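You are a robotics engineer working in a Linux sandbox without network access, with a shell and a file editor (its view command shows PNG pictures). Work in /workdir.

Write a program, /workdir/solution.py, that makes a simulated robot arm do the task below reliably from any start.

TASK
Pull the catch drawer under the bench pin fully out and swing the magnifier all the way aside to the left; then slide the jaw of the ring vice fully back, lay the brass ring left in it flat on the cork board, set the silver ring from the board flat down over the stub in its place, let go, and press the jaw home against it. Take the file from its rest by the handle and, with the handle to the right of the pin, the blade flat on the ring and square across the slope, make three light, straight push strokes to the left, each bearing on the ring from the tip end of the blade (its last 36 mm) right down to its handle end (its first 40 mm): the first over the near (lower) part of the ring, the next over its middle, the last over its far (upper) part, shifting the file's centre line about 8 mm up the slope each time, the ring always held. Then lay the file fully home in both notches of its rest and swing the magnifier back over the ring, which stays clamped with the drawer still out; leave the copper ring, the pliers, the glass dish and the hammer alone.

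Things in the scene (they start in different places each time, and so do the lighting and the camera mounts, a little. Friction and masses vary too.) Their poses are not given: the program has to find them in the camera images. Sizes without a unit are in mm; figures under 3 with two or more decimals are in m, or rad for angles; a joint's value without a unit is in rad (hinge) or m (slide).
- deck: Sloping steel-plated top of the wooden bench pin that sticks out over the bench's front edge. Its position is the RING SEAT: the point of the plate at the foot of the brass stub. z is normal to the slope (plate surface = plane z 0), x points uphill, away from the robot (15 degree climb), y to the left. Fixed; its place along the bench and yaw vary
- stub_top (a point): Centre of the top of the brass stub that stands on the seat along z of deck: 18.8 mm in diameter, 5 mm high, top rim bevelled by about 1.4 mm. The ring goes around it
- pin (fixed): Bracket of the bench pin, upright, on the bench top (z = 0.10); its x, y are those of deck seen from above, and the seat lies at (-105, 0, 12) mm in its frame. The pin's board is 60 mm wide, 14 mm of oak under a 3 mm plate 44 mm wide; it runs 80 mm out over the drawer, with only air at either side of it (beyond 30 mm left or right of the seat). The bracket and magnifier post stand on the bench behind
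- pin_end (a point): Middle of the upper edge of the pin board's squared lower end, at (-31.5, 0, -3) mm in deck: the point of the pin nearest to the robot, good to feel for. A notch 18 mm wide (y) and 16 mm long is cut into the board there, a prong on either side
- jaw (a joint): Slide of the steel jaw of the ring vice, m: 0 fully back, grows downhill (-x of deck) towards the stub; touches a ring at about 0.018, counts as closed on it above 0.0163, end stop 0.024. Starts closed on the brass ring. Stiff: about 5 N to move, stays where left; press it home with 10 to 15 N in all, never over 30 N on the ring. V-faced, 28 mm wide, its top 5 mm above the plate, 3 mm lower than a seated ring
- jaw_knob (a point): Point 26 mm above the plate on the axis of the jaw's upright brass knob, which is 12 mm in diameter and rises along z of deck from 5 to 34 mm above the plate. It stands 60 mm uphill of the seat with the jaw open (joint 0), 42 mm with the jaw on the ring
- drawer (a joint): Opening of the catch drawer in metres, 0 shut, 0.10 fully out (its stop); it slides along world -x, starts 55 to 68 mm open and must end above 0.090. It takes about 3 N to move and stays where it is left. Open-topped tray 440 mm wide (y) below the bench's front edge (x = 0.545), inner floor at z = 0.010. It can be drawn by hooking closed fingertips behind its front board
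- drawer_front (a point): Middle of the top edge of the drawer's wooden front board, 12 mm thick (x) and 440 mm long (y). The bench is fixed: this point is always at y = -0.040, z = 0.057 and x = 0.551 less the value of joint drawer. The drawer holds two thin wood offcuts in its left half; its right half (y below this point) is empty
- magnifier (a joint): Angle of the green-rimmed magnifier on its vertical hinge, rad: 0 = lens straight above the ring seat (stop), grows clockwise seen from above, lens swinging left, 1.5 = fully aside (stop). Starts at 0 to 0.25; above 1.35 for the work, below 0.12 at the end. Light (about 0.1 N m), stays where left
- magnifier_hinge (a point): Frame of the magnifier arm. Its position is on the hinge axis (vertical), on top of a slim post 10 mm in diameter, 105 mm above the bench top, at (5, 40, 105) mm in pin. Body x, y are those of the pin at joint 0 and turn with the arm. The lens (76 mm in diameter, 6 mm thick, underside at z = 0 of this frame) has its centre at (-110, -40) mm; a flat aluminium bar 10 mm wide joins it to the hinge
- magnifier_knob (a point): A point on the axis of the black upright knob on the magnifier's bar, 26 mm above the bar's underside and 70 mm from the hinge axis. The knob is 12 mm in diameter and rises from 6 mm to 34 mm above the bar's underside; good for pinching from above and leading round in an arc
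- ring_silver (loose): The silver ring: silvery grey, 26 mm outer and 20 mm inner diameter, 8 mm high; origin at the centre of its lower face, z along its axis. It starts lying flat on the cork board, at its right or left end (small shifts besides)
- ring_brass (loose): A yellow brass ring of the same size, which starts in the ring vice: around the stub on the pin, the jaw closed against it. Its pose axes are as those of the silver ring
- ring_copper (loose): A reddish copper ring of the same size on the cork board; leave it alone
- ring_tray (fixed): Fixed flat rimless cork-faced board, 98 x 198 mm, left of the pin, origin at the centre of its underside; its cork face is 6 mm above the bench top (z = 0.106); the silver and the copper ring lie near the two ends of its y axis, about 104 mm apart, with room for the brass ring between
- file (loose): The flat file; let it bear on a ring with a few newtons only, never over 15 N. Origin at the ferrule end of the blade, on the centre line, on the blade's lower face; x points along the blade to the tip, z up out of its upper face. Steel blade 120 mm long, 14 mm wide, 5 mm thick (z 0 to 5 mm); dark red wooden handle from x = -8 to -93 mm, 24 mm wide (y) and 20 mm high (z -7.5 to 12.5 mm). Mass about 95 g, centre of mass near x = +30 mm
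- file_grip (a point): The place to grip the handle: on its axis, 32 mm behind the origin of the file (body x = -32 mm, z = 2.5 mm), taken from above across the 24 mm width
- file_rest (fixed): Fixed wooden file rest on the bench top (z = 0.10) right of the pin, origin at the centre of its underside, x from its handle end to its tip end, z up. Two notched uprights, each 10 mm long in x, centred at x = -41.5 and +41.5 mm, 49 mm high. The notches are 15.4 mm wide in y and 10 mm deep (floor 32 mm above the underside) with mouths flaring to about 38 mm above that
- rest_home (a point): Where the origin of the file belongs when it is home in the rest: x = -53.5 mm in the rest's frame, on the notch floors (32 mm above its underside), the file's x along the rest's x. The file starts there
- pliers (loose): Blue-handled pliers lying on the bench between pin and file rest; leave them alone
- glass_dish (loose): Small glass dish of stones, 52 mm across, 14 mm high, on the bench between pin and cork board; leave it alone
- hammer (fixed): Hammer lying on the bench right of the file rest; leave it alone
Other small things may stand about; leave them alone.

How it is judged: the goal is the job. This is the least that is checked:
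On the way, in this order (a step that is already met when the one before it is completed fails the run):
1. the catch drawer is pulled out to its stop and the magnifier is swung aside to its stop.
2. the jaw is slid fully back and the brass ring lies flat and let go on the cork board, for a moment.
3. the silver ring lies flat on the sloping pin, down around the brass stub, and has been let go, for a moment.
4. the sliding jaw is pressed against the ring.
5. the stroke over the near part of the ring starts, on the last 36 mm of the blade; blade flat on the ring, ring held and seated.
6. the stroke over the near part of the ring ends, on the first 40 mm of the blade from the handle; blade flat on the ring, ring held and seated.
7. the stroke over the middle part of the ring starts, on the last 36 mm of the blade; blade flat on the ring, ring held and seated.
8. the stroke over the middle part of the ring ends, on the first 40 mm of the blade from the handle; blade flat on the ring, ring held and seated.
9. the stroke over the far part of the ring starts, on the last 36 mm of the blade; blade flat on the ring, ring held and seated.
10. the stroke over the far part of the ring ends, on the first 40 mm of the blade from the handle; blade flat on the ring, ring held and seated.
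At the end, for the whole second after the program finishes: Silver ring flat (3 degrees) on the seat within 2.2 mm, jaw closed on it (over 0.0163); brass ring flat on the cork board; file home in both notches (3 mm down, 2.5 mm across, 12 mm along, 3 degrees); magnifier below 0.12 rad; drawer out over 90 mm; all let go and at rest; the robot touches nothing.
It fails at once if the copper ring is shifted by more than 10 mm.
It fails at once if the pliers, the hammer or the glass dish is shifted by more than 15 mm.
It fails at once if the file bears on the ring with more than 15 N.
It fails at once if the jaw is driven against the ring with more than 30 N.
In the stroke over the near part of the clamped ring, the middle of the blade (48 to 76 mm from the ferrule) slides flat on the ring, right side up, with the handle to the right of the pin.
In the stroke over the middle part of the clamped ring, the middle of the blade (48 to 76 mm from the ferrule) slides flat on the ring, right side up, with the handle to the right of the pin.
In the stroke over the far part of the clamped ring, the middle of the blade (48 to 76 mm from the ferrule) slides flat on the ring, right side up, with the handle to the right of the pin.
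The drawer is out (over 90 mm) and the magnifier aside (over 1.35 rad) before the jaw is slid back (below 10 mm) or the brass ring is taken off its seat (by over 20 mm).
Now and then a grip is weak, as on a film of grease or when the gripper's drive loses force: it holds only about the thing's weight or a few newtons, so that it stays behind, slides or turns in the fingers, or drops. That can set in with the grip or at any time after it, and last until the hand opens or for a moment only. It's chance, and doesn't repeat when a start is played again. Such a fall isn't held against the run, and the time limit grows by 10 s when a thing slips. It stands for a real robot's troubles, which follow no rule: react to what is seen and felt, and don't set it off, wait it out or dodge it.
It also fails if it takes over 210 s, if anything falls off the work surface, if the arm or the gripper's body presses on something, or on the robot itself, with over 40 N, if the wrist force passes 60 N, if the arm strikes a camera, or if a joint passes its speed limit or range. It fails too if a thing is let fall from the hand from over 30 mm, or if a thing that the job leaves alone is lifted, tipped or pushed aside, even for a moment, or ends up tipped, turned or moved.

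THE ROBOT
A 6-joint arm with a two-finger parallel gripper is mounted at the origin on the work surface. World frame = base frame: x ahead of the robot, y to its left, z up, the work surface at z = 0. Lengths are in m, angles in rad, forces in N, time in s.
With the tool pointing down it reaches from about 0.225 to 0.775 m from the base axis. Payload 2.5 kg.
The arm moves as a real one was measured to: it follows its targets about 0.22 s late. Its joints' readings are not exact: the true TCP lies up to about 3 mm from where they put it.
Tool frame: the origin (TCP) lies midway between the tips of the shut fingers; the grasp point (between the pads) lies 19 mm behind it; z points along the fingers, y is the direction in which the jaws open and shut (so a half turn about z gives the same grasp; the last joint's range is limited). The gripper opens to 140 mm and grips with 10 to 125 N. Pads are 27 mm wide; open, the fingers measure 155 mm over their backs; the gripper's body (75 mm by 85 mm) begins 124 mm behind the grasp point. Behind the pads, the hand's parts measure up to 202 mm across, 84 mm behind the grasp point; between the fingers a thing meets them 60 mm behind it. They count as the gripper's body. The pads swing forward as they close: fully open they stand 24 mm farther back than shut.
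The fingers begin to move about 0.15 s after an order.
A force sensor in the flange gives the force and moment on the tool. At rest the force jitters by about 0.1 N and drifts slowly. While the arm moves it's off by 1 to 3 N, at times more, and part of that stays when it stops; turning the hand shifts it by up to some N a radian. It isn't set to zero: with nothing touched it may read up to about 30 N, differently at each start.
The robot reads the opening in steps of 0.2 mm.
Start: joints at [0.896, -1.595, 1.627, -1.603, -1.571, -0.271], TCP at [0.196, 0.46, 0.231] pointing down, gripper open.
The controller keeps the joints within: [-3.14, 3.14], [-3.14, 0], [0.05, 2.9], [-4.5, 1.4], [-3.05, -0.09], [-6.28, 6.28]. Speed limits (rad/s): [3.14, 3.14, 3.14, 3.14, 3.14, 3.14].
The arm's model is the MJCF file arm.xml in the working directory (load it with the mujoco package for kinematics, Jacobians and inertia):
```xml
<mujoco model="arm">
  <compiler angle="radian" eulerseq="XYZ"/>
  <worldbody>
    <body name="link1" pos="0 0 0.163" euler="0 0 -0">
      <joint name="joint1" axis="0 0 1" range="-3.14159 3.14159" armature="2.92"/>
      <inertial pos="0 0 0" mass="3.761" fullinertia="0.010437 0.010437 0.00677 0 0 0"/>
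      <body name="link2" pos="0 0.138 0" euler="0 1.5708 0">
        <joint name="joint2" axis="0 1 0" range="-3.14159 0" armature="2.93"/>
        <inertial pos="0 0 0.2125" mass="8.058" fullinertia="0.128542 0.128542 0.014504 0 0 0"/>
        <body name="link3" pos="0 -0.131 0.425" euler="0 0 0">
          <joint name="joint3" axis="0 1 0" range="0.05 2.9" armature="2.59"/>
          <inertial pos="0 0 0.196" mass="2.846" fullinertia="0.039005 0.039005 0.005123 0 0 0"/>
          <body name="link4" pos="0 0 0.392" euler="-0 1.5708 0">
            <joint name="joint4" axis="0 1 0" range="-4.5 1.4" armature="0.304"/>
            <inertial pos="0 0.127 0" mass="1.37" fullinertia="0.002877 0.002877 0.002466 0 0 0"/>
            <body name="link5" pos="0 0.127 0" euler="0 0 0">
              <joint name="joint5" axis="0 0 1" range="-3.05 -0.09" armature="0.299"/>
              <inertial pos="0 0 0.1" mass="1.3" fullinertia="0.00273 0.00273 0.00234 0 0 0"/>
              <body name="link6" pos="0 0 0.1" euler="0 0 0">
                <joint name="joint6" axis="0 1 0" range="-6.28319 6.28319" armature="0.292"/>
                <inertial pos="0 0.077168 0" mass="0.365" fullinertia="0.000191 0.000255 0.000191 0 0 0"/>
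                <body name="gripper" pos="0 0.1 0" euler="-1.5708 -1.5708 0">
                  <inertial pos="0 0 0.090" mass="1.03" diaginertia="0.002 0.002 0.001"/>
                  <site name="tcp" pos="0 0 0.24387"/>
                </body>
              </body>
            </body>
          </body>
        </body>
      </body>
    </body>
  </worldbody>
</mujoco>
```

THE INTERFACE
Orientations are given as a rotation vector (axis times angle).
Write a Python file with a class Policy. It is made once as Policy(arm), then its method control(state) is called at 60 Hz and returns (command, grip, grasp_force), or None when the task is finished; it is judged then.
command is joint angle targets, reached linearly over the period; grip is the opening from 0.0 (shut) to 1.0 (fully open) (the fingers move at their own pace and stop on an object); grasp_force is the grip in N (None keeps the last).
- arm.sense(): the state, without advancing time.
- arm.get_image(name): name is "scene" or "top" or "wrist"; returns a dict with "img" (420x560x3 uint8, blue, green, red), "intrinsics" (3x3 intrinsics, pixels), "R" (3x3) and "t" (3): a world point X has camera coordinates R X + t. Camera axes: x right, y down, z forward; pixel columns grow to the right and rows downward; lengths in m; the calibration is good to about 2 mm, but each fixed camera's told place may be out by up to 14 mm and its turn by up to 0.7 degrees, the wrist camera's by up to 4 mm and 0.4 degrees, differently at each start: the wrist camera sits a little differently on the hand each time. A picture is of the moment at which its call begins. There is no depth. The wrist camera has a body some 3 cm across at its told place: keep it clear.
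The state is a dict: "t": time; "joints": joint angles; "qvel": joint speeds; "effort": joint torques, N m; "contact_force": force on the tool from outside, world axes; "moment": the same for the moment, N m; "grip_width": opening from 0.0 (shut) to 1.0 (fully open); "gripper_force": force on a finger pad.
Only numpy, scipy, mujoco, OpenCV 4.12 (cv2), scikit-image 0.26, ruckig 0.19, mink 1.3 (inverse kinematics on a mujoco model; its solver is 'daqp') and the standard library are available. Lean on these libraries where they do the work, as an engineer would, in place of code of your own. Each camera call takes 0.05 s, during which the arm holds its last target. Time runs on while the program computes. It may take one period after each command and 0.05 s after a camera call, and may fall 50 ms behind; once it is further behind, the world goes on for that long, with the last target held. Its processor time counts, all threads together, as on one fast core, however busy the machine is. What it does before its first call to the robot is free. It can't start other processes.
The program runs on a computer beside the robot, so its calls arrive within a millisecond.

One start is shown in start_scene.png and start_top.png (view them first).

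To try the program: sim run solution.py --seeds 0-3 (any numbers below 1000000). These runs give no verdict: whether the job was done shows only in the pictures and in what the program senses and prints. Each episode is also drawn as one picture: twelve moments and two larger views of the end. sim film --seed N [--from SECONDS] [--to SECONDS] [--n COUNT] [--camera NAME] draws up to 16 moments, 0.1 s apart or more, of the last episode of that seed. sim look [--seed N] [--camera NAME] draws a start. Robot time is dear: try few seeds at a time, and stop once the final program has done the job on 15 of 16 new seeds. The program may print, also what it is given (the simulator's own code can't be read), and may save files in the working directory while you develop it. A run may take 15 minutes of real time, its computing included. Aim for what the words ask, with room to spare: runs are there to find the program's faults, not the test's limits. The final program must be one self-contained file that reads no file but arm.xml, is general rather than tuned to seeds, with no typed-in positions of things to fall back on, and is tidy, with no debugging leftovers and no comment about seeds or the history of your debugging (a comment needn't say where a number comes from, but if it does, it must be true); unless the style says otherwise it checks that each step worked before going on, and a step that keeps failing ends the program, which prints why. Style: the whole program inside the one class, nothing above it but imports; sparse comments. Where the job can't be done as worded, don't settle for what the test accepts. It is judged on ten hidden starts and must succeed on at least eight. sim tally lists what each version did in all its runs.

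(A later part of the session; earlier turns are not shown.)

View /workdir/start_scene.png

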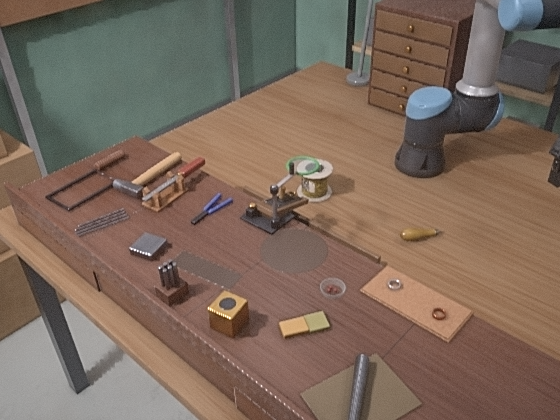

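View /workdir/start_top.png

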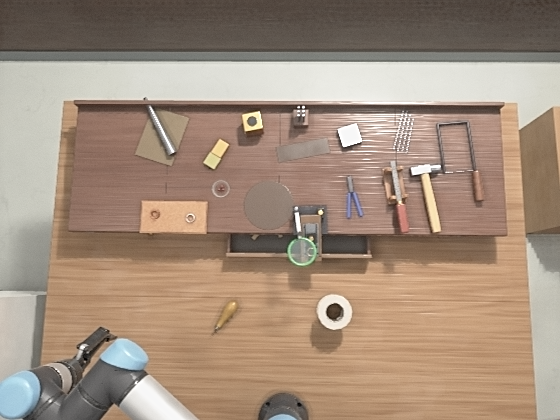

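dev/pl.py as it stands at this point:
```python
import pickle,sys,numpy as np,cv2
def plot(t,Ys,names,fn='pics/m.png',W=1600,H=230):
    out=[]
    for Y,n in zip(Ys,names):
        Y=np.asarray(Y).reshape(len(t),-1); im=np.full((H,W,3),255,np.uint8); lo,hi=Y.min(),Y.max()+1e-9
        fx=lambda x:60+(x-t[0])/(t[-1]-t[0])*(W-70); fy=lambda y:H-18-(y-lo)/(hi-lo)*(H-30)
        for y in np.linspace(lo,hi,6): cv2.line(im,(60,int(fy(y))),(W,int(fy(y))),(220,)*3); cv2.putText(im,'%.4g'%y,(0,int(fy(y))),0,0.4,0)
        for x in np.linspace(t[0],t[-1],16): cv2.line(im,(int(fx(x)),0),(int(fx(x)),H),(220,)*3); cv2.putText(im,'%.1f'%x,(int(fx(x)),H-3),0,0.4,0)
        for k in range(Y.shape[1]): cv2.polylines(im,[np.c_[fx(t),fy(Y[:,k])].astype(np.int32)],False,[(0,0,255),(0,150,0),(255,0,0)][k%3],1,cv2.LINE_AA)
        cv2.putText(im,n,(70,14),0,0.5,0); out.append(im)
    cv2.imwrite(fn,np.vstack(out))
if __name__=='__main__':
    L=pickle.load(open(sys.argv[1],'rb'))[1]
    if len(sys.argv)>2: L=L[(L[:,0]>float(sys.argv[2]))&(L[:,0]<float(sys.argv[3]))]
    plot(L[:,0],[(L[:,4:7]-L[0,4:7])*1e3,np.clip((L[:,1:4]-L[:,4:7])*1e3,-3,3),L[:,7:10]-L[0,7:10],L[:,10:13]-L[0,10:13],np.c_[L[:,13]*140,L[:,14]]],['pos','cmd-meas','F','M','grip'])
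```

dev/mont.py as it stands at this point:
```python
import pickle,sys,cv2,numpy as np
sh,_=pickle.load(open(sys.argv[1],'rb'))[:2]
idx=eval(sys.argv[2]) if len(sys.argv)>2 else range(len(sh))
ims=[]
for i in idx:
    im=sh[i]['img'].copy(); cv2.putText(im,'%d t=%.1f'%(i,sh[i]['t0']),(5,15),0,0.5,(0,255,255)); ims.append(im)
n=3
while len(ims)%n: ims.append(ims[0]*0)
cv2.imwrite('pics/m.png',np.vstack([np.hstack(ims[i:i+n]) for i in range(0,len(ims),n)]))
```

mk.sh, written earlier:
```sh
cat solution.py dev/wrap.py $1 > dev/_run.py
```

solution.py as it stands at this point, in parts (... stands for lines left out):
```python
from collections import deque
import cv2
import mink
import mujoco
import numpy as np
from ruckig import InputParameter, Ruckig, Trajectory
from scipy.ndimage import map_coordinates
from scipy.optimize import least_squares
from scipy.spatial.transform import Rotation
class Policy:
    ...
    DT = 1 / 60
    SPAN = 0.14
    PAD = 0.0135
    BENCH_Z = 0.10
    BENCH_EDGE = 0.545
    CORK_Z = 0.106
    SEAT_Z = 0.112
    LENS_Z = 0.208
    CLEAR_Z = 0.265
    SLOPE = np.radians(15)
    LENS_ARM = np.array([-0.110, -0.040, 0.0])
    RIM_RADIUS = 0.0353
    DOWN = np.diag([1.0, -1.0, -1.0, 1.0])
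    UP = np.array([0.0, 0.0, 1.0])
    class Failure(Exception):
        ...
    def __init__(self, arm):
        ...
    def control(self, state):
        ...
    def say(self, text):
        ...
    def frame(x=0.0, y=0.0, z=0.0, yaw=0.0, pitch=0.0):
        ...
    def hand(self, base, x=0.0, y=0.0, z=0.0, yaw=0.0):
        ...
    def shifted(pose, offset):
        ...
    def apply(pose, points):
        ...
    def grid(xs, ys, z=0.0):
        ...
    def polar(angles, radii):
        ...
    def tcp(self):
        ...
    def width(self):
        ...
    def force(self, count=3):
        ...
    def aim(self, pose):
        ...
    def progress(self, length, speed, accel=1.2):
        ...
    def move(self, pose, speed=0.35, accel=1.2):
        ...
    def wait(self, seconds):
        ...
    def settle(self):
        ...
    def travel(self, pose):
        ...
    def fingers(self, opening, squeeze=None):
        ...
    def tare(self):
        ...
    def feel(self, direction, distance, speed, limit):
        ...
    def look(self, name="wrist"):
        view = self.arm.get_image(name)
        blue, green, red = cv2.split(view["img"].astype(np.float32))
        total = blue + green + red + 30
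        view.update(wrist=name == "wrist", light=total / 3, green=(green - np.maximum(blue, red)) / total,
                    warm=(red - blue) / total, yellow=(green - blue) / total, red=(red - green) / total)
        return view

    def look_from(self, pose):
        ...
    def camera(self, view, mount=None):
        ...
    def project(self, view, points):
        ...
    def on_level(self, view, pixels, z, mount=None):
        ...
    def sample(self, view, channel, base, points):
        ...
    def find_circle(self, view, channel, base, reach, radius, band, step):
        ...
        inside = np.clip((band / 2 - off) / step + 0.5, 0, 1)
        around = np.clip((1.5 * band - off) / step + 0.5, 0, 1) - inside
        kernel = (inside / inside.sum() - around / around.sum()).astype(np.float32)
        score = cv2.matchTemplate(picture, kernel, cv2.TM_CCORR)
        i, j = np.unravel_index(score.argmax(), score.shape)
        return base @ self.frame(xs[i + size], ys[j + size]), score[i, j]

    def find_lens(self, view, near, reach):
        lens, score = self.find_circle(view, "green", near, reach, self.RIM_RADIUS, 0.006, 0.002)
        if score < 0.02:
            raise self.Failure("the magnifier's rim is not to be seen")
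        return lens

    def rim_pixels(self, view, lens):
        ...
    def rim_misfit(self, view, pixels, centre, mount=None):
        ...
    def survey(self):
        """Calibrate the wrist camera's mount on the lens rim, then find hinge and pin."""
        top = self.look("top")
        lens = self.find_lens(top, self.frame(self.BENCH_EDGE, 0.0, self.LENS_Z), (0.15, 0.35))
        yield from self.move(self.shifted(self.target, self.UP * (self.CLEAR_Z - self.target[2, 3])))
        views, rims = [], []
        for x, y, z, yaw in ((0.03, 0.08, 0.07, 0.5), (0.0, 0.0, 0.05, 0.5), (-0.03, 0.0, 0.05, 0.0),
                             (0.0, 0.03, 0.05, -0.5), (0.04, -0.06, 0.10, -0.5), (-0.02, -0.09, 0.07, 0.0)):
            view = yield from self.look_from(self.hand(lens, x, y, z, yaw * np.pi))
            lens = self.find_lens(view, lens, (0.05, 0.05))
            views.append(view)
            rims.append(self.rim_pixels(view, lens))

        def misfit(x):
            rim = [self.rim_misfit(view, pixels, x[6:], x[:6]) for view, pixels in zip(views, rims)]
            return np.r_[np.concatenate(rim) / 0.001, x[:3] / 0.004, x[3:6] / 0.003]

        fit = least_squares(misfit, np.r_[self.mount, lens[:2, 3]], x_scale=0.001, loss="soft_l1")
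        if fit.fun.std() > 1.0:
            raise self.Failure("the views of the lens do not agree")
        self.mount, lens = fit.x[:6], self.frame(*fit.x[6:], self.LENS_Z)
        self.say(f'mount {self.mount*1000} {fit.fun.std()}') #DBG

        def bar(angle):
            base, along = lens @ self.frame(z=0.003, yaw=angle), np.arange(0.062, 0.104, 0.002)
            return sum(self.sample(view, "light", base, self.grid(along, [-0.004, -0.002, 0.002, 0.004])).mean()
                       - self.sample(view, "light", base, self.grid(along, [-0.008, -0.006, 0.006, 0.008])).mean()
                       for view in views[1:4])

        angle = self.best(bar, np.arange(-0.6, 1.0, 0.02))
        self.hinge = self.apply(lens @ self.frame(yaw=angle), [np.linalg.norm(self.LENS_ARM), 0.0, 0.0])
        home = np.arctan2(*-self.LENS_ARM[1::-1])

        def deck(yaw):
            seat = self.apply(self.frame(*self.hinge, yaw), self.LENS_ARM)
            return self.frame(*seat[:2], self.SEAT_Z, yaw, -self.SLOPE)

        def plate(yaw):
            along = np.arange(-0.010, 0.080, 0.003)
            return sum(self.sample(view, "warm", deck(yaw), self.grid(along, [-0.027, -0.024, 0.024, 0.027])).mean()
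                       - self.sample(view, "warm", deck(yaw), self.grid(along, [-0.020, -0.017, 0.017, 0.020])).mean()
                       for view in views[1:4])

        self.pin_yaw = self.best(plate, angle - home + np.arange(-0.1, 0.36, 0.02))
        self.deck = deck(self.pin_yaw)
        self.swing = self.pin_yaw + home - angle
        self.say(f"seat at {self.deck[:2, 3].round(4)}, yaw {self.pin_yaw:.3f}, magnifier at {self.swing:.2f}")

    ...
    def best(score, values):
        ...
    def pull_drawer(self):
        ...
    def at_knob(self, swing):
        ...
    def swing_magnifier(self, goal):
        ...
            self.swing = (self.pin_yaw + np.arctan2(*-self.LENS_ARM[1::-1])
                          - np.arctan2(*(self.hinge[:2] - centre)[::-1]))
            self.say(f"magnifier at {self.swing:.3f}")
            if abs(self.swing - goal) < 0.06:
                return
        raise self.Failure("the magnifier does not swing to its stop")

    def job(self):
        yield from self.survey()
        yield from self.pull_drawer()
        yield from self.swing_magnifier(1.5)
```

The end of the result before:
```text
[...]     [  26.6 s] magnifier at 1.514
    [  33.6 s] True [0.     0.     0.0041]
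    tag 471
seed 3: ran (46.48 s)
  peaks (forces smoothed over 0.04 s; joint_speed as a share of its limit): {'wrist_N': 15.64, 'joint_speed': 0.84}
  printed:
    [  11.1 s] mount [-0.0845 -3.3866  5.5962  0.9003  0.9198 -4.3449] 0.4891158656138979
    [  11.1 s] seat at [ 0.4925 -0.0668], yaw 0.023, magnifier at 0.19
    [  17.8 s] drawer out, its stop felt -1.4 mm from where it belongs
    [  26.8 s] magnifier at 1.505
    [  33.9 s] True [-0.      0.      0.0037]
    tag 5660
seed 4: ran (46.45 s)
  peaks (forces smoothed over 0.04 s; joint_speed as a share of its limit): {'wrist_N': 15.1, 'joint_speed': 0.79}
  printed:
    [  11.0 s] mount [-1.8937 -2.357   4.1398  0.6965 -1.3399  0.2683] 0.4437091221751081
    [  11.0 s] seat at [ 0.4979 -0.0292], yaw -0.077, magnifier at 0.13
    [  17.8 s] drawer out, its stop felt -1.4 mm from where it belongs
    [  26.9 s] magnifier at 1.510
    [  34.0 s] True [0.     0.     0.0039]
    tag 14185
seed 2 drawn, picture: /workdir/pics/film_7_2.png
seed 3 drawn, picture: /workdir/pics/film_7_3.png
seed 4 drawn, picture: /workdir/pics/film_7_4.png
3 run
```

```bash
cd /workdir; python dev/pl.py data/s2_471.pkl 13 37; cp pics/m.png pics/m0.png; python dev/mont.py data/s2_471.pkl 'range(7,16)'
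```

View /workdir/pics/m0.png

View /workdir/pics/m.png

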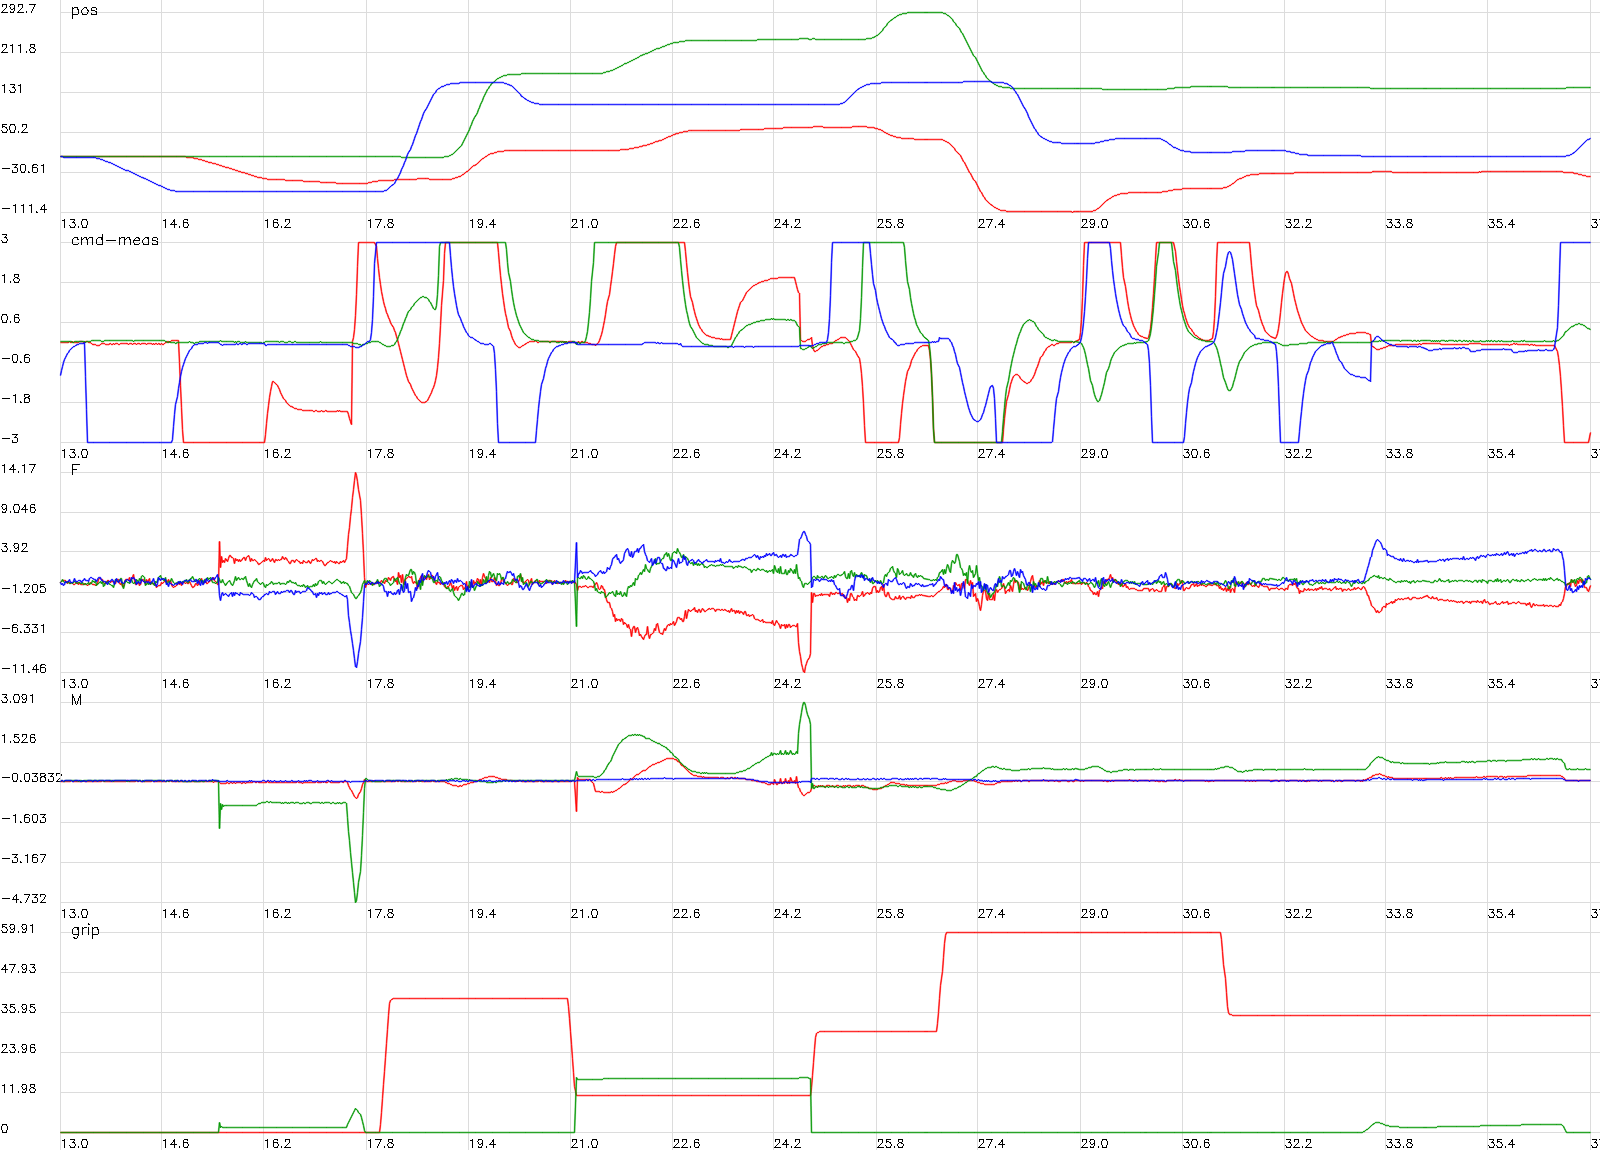

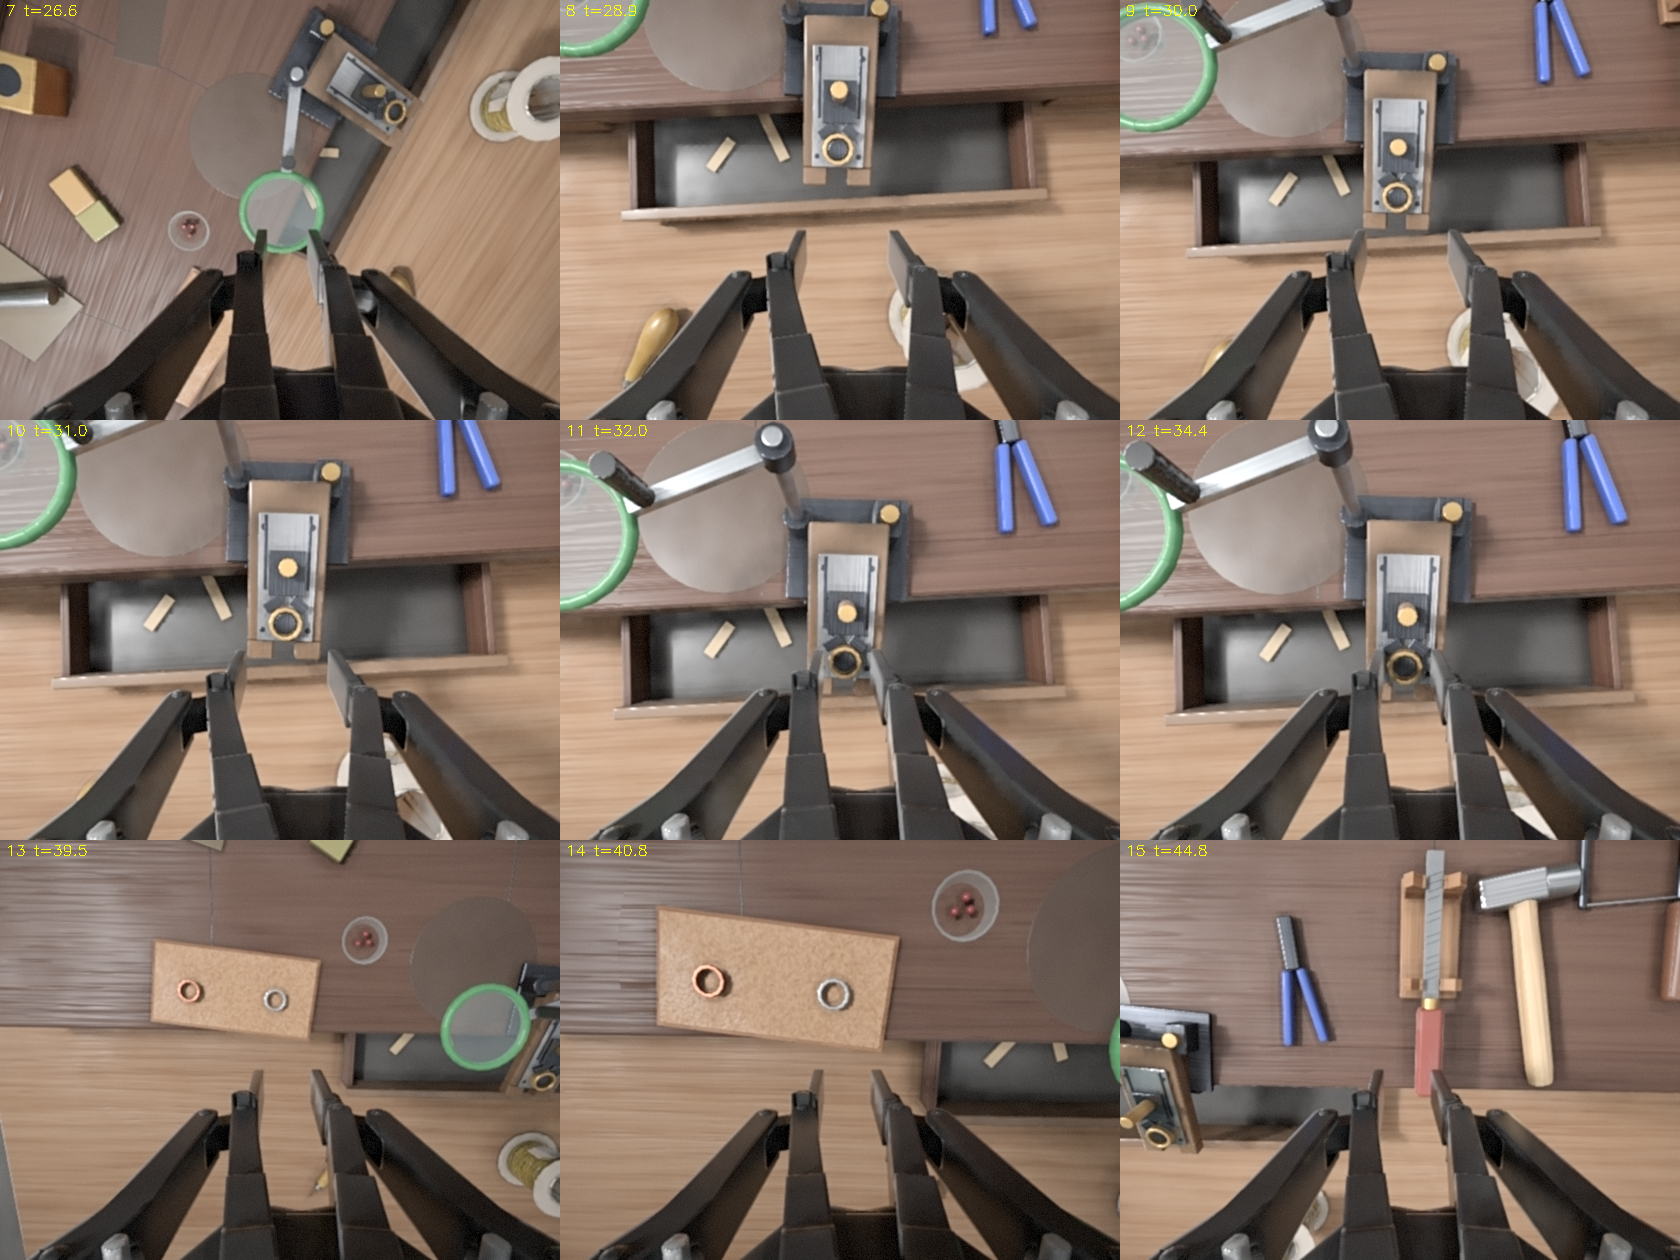

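```bash
cd /workdir; cat > dev/off.py <<'E'
import sys,pickle,cv2,numpy as np
sys.path.insert(0,'/workdir')
from solution import Policy
np.set_printoptions(precision=3,suppress=True,linewidth=160)
class A:
    def get_image(s,n): return dict(s.cur)
def load(f):
    S,L=pickle.load(open(f,'rb')); a=A(); P=Policy(a); P.state={'t':0}
    def V(i,mem=True):
        a.cur=S[i]
        if mem: P.__dict__.update(S[i]['mem'])
        P.state['grip_width']=S[i]['w']/0.14
        return P.look('wrist' if S[i]['wrist'] else 'top')
    return P,V,S,L
def ortho(P,v,base,xr,yr,st):
    g=P.grid(np.arange(xr[1],xr[0],-st),np.arange(yr[1],yr[0],-st)); px=P.project(v,P.apply(base,g)).astype(np.float32)
    return cv2.remap(v['img'],px[...,0],px[...,1],cv2.INTER_CUBIC)
E
cat > dev/t.py <<'E'
from off import *
from scipy.optimize import least_squares
rows=[]
for f in ('471','5660','14185'):
    P,V,S,L=load(f'data/s2_{f}.pkl'); V(8)
    for i in range(1,7):
        v=V(i,False); l=P.find_lens(v,P.frame(*P.deck[:2,3],0.208),(0.05,0.05)); px=P.rim_pixels(v,l); X=P.on_level(v,px,0.208)[:,:2]
        r=least_squares(lambda c:np.hypot(*(X-c[:2]).T)-c[2],np.r_[l[:2,3],0.035]); print(i,len(px),r.x*1e3,r.fun.std()*1e3)
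    rows.append(np.hstack([ortho(P,V(i),P.deck@P.frame(z=z),(-0.04,0.09),(-0.04,0.04),0.00025) for i,z in((8,0),(8,0.008),(9,0.034),(10,0.008),(12,0.008))]))
cv2.imwrite('pics/m.png',np.vstack(rows))
E
python dev/t.py
```

View /workdir/pics/m.png

```text
1 72 [489.385 -24.682  35.492] 0.4107455527287803
2 72 [489.61  -24.45   35.603] 0.6253599198384665
3 72 [489.341 -24.558  35.284] 0.29189215197405605
4 72 [489.524 -24.402  35.452] 0.3749156146873474
5 72 [489.482 -24.784  35.192] 0.29684473182764554
6 72 [489.431 -24.843  35.21 ] 0.3238259060477674
1 72 [486.462 -45.678  35.471] 0.41850520097563193
2 72 [486.442 -45.338  35.615] 0.6345845823793677
3 72 [486.321 -45.583  35.377] 0.41816811551133803
4 72 [486.414 -45.298  35.445] 0.4512009329286375
5 72 [486.631 -45.748  35.303] 0.45705545580922347
6 72 [486.357 -45.821  35.247] 0.386144036498337
1 72 [494.826 -14.723  35.515] 0.4702302346898148
2 72 [494.733 -14.273  35.384] 0.39879822853920727
3 72 [494.816 -14.39   35.273] 0.31903634959616906
4 72 [494.701 -14.162  35.324] 0.34847951507907093
5 72 [494.923 -14.694  35.279] 0.4395777730368822
6 72 [494.887 -14.624  35.22 ] 0.3884783550100793
```

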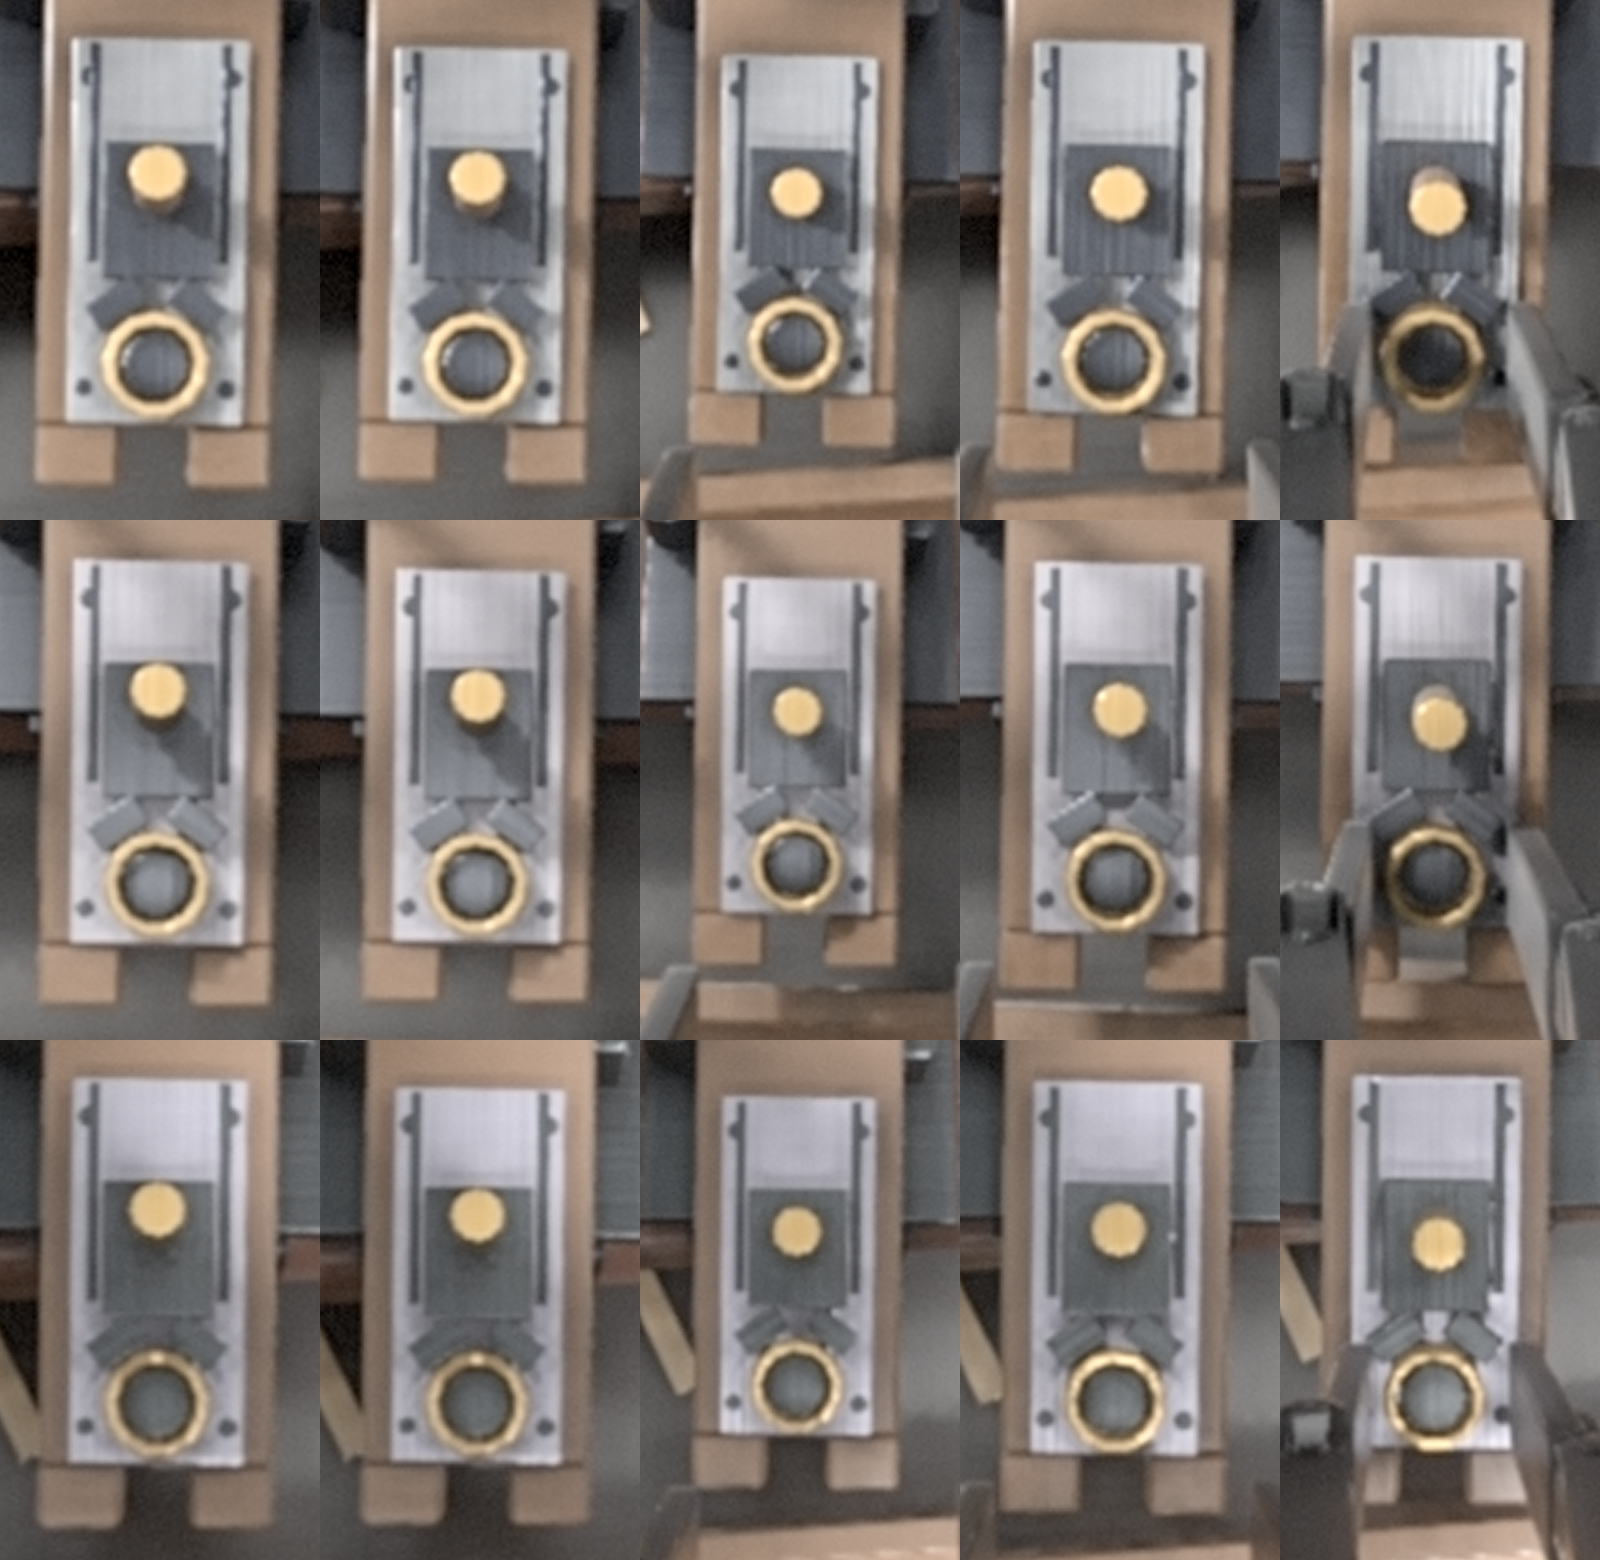

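```bash
cd /workdir; python - <<'E'
s=open('solution.py').read()
s=s[:s.index('    def job(self):')]
s=s.replace('''    def find_lens(self''','''    def find_box(self, view, channel, base, reach, half, margin, step, yaws=(0.0,)):
        """Best pose within `reach` of `base` for a rectangle that outshines a margin round it."""
        size = int(np.hypot(*(np.array(half) + margin)) / step) + 1
        xs, ys = (np.arange(-int(r / step) - size, int(r / step) + size + 1) * step for r in reach)
        picture = self.sample(view, channel, base, self.grid(xs, ys))
        span = np.arange(-size, size + 1) * step
        found = []
        for yaw in yaws:
            off = (np.abs(self.apply(self.frame(yaw=-yaw), self.grid(span, span))[..., :2]) - half).max(-1)
            inside = np.clip(0.5 - off / step, 0, 1)
            around = np.clip(0.5 - (off - margin) / step, 0, 1) - inside
            kernel = (inside / inside.sum() - around / around.sum()).astype(np.float32)
            score = cv2.matchTemplate(picture, kernel, cv2.TM_CCORR)
            i, j = np.unravel_index(score.argmax(), score.shape)
            found.append((base @ self.frame(xs[i + size], ys[j + size], 0.0, yaw), score[i, j]))
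        return max(found, key=lambda hit: hit[1])

    def contrast(self, view, channel, base, along, half):
        """How much a strip along x of `base` outshines what lies just beside it."""
        across = half + np.array([-0.002, -0.0007, 0.0007, 0.002])
        values = self.sample(view, channel, base, self.grid(along, np.r_[across, -across]))
        return (values @ np.array([1, 1, -1, -1] * 2)).mean() / 4

    def refine(self, score, pose, steps):
        """Climb `score` over x, y and yaw of `pose`, in units of `steps`."""
        def moved(u):
            x, y, yaw = u * steps
            return pose @ self.frame(x, y, 0.0, yaw)
        options = dict(initial_simplex=np.vstack([np.zeros(3), np.eye(3)]), xatol=0.03, fatol=1.0, maxfev=150)
        return moved(minimize(lambda u: -score(moved(u)), np.zeros(3), method="Nelder-Mead", options=options).x)

    def find_lens(self''')
s=s.replace("import least_squares","import least_squares, minimize")
s=s.replace('''red=(red - green) / total)''','''red=(red - green) / total,
                    grey=(blue - red) / total)''')
s=s.replace('''        views, rims = [], []
''','''        board, _ = self.find_box(top, "yellow", self.frame(self.BENCH_EDGE + 0.08, 0.25, self.CORK_Z), (0.05, 0.2),
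                                 (0.049, 0.099), 0.015, 0.003)
        self.handle, _ = self.find_box(top, "red", self.frame(self.BENCH_EDGE + 0.05, -0.3, 0.14), (0.1, 0.2),
                                       (0.0425, 0.012), 0.01, 0.003, (-0.3, 0.0, 0.3))
        board_view = yield from self.look_from(self.hand(board, -0.06, 0.0, 0.16))
        views, rims = [], []
''')
s=s.replace('''        def bar(angle):''','''        self.board, _ = self.find_box(board_view, "yellow", board, (0.04, 0.04), (0.049, 0.099), 0.008, 0.002,
                                      np.arange(-0.3, 0.31, 0.03))
        self.silver, sc = self.find_circle(board_view, "grey", self.board @ self.frame(z=0.008), (0.035, 0.085), 0.0115, 0.003, 0.001)
        self.say(f'board {self.board[:3,3]} silver {self.silver[:3,3]} {sc} handle {self.handle[:3,3]}') #DBG

        def bar(angle):''')
s+='''    def look_down_on(self, base, x=0.0, height=0.04, yaw=0.0):
        """A picture with the wrist camera, not the fingers, above a point on x of `base`."""
        pose = self.hand(base, x, 0.0, height, yaw) @ self.frame(-0.071, 0.0065)
        return (yield from self.look_from(pose))

    def measure_deck(self):
        self.opening = 0.05
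        yield from self.travel(self.hand(self.deck, -0.06, 0.0, 0.05))
        view = yield from self.look_down_on(self.deck, 0.01)
        ring, score = self.find_circle(view, "yellow", self.deck @ self.frame(z=0.008), (0.008, 0.008), 0.0115, 0.003, 0.0002)
        along = np.arange(0.022, 0.078, 0.002)
        plate = self.refine(lambda pose: self.contrast(view, "grey", pose, np.r_[-0.012:0.0:0.001, along], 0.022), self.deck, np.array([0.0, 0.001, 0.01]))
        yaw = np.arctan2(plate[1, 0], plate[0, 0])
        old=self.deck
        self.deck = self.frame(*self.apply(ring, [0.0005, 0.0, -0.008]), yaw, -self.SLOPE)
        self.say(f'deck {score} {(np.linalg.inv(old)@self.deck)[:3,3]*1000} {(np.linalg.inv(old)@plate)[:3,3]*1000} {yaw-self.pin_yaw} jaw {self.jaw_in(view)}') #DBG

    def jaw_in(self, view):
        knob, score = self.find_circle(view, "yellow", self.deck @ self.frame(0.048, 0.0, 0.034), (0.016, 0.004), 0.003, 0.006, 0.0002)
        return 0.060 - (np.linalg.inv(self.deck) @ knob)[0, 3]

    def slide_jaw(self, start, goal, limit):
        way = self.deck[:3, 0] * np.sign(start - goal)
        self.opening = 0.03
        yield from self.move(self.hand(self.deck, 0.060 - start, 0.0, 0.045))
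        yield from self.move(self.hand(self.deck, 0.060 - start, 0.0, 0.016))
        yield from self.tare()
        yield from self.fingers(0.0, 50.0)
        yield from self.feel(way, max(abs(goal - start) - 0.003, 0.0), 0.015, limit)
        hit = yield from self.feel(way, 0.007, 0.003, limit)
        yield from self.wait(0.4)
        self.say(f'jaw {hit} {(self.zero-self.force(8))@way} {(np.linalg.inv(self.deck)@self.target)[:3,3]*1000}') #DBG
        yield from self.fingers(0.036)
        yield from self.move(self.hand(self.deck, 0.060 - goal, 0.0, 0.045))
        view = yield from self.look_down_on(self.deck, 0.03, 0.045)
        self.say(f'jaw {self.jaw_in(view)}')

    def pick_ring(self, base, yaw):
        up = base[:3, 2]
        self.opening = 0.036
        yield from self.move(self.hand(base, z=0.04, yaw=yaw))
        yield from self.move(self.hand(base, z=0.011, yaw=yaw))
        yield from self.tare()
        hit = yield from self.feel(-up, 0.016, 0.008, 2.5)
        floor = (np.linalg.inv(base) @ self.target)[2, 3]
        yield from self.move(self.shifted(self.target, 0.0015 * up))
        yield from self.settle()
        yield from self.fingers(0.0, 30.0)
        self.say(f'pick {hit} {floor} {self.width()} {self.force(8)-self.zero}') #DBG
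        yield from self.move(self.shifted(self.target, 0.016 * up), 0.05)
        yield from self.settle()
        self.look()
        return floor

    def put_ring(self, base, yaw):
        up = base[:3, 2]
        yield from self.move(self.hand(base, z=0.010, yaw=yaw))
        yield from self.tare()
        self.look()
        hit = yield from self.feel(-up, 0.014, 0.006, 2.5)
        self.say(f'put {hit} {(np.linalg.inv(base) @ self.target)[2, 3]} {self.force()-self.zero}') #DBG
        yield from self.fingers(0.036)
        yield from self.move(self.shifted(self.target, 0.04 * up))

    def carry(self, pose):
        for y in (self.target[1, 3], pose[1, 3]):
            via = (self.target if y == self.target[1, 3] else pose).copy()
            via[:3, 3] = 0.41, y, 0.135
            yield from self.move(via)
        yield from self.move(pose)

    def find_file(self, view, near):
        handle, score = self.find_box(view, "red", near, (0.04, 0.04), (0.0425, 0.012), 0.006, 0.002, np.arange(-0.5, 0.51, 0.05))
        def fit(pose):
            top = pose @ self.frame(z=0.005)
            return (self.contrast(view, "grey", top, np.arange(0.004, 0.118, 0.002), 0.007)
                    + 0.5 * self.contrast(view, "red", pose @ self.frame(z=0.009), np.arange(-0.07, -0.012, 0.002), 0.012)
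                    + 0.2 * self.contrast(view, "grey", top @ self.frame(0.060, yaw=np.pi / 2), np.linspace(-0.004, 0.004, 5), 0.060))
        pose = handle @ self.frame(0.0505, 0.0, 0.132 - handle[2, 3])
        return self.refine(fit, self.refine(fit, pose, np.array([0.002, 0.002, 0.03])), np.array([0.001, 0.0005, 0.005]))

    def stroke(self, lane):
        up, left = self.deck[:3, 2], self.deck[:3, 1]
        start = self.deck @ self.frame(lane, -0.104, 0.008, np.pi / 2) @ self.grasp
        yield from self.move(self.shifted(start, 0.006 * up))
        yield from self.tare()
        self.look()
        hit = yield from self.feel(-up, 0.012, 0.005, 2.5)
        z0 = z = (self.target - start)[:3, 3] @ up
        yield from self.wait(0.3)
        fs=[]
        for u in self.progress(0.080, 0.03, 0.1):
            f = (self.force() - self.zero) @ up
            fs.append(f)
            z += (f - 3.0) * 0.0005 * self.DT
            self.aim(self.shifted(start, 0.080 * u * left + z * up))
            yield
        yield from self.wait(0.4)
        self.say(f'stroke {hit} {z0} {z} {min(fs)} {max(fs)}') #DBG
        yield from self.move(self.shifted(self.target, 0.007 * up))

    def job(self):
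        yield from self.survey()
        yield from self.pull_drawer()
        yield from self.swing_magnifier(1.5)
        yield from self.measure_deck()
        yield from self.slide_jaw(0.018, 0.0, 10.0)
        floor = yield from self.pick_ring(self.deck @ self.frame(-0.0005), 0.0)
        self.deck = self.deck @ self.frame(z=floor)
        yield from self.carry(self.hand(self.board, z=0.025, yaw=np.pi / 2))
        yield from self.put_ring(self.board, np.pi / 2)
        yield from self.look_down_on(self.board, yaw=np.pi / 2)
        view = yield from self.look_down_on(self.silver, 0.0, 0.032, np.pi / 2)
        ring, sc = self.find_circle(view, "grey", self.silver, (0.008, 0.008), 0.0115, 0.003, 0.0002)
        self.say(f'silver {sc} {(ring-self.silver)[:3,3]}')
        yield from self.pick_ring(ring @ self.frame(z=-0.008), np.pi / 2)
        yield from self.carry(self.hand(self.deck, z=0.02))
        yield from self.put_ring(self.deck, 0.0)
        yield from self.look_down_on(self.deck, 0.01)
        yield from self.slide_jaw(0.0, 0.018, 11.0)
        self.opening = 0.05
        yield from self.travel(self.hand(self.handle, 0.02, 0.0, 0.05))
        yield from self.settle()
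        home = self.find_file(self.look(), self.handle)
        self.grasp = self.hand(np.eye(4), -0.030, 0.0, -0.009)
        view = yield from self.look_from(self.shifted(home @ self.grasp, 0.035 * self.UP))
        home2 = self.find_file(view, home @ self.frame(-0.05, 0, 0.008))
        self.say(f'file {home[:2,3]} {home[1,0]} {home2[:2,3]} {home2[1,0]}')
        self.home = home = home2
        yield from self.move(home @ self.grasp)
        yield from self.tare()
        yield from self.fingers(0.0, 110.0)
        self.say(f'file {self.width()} {self.force(8)-self.zero}')
        self.look()
        yield from self.move(self.shifted(self.target, 0.03 * self.UP), 0.06)
        yield from self.settle()
        self.look()
        ready = self.deck @ self.frame(-0.008, -0.104, 0.03, np.pi / 2) @ self.grasp
        via = ready.copy()
        via[1:3, 3] = self.target[1:3, 3]
        yield from self.move(via)
        yield from self.settle()
        self.look()
        yield from self.move(ready)
        for lane in (-0.008, 0.0, 0.008):
            yield from self.stroke(lane)
        yield from self.move(ready)
        yield from self.move(via)
        yield from self.move(self.shifted(home @ self.grasp, 0.03 * self.UP))
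        yield from self.tare()
        self.look()
        yield from self.feel(-self.UP, 0.024, 0.03, 4.0)
        hit = yield from self.feel(-self.UP, 0.010, 0.005, 3.0)
        self.say(f'lay {hit} {(self.target - home @ self.grasp)[:3,3]} {self.force()-self.zero}')
        yield from self.fingers(0.05)
        view = yield from self.look_from(self.shifted(home @ self.grasp, 0.035 * self.UP))
        home2 = self.find_file(view, home @ self.frame(-0.05, 0, 0.008))
        self.say(f'file {home[:2,3]} {home[1,0]} {home2[:2,3]} {home2[1,0]}')
        yield from self.swing_magnifier(0.0)
'''
open('solution.py','w').write(s)
E
sh dev/mk.sh; sim run dev/_run.py --seeds 5
```

```text
seed 5: ran (121.07 s, 0.07 s of it while the program computed)
  peaks (forces smoothed over 0.04 s; joint_speed as a share of its limit): {'wrist_N': 20.31, 'joint_speed': 0.83}
  printed:
    [  12.5 s] mount [ 0.65   -0.1429  9.7576  1.2757 -2.6312 -1.2706] 0.5137153411102464
    [  12.5 s] board [0.589 0.322 0.106] silver [0.5746 0.2774 0.114 ] 0.03989899158477783 handle [ 0.598 -0.327  0.14 ]
    [  12.5 s] seat at [ 0.4968 -0.0035], yaw -0.037, magnifier at 0.04
    [  19.3 s] drawer out, its stop felt -1.4 mm from where it belongs
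    [  28.6 s] magnifier at 1.509
    [  31.1 s] deck 0.031015396118164062 [1.7 0.2 0. ] [ 0.      0.6835 -0.    ] -0.013485472716565042 jaw 0.02040000000000003
    [  36.4 s] jaw True 6.046414476947543 [59.851  0.    16.   ]
    [  38.5 s] jaw 0.002799999999999969
    [  42.6 s] pick True -0.0003114791880264173 0.022625000000000003 [-3.3223  1.4908  4.1729]
    [  49.1 s] put True 0.0018453929507226824 [-1.1633 -0.4964  2.8895]
    [  52.1 s] silver 0.06652715057134628 [0.     0.0002 0.    ]
    [  56.3 s] pick True 0.0001153041556833101 0.022625000000000003 [-0.9131 -0.4931  1.2413]
    [  61.8 s] put True 0.006299797116380965 [-1.1917  0.2381  2.8008]
    [  69.8 s] jaw True 1.9473849196014428 [40.4199  0.     16.    ]
    [  71.8 s] jaw 0.02140000000000003
    [  76.3 s] file [ 0.6488 -0.3347] -0.09140201797800922 [ 0.6487 -0.3343] -0.09354225628697486
    [  77.9 s] file 0.019004999999999998 [-1.3276  0.7293  4.1042]
    [  88.4 s] stroke True -0.000787759201543911 -0.0002492987189181434 1.9547985821529046 4.276682424875807
    [  95.4 s] stroke True -0.0009323356999896282 -0.00019558094858279645 2.4535965901942367 4.4248509811929395
    [ 102.4 s] stroke True -0.0008627271618275766 -0.00015212862493461566 2.503945766890166 4.399479156883018
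    [ 108.7 s] lay True [0.     0.     0.0004] [-0.7134  0.9101  3.3312]
    [ 110.2 s] file [ 0.6487 -0.3343] -0.09354225628697486 [ 0.6486 -0.3343] -0.08871663705311131
    [ 119.7 s] magnifier at 0.007
    tag 2662
seed 5 drawn, picture: /workdir/pics/film_8_5.png
1 run
```

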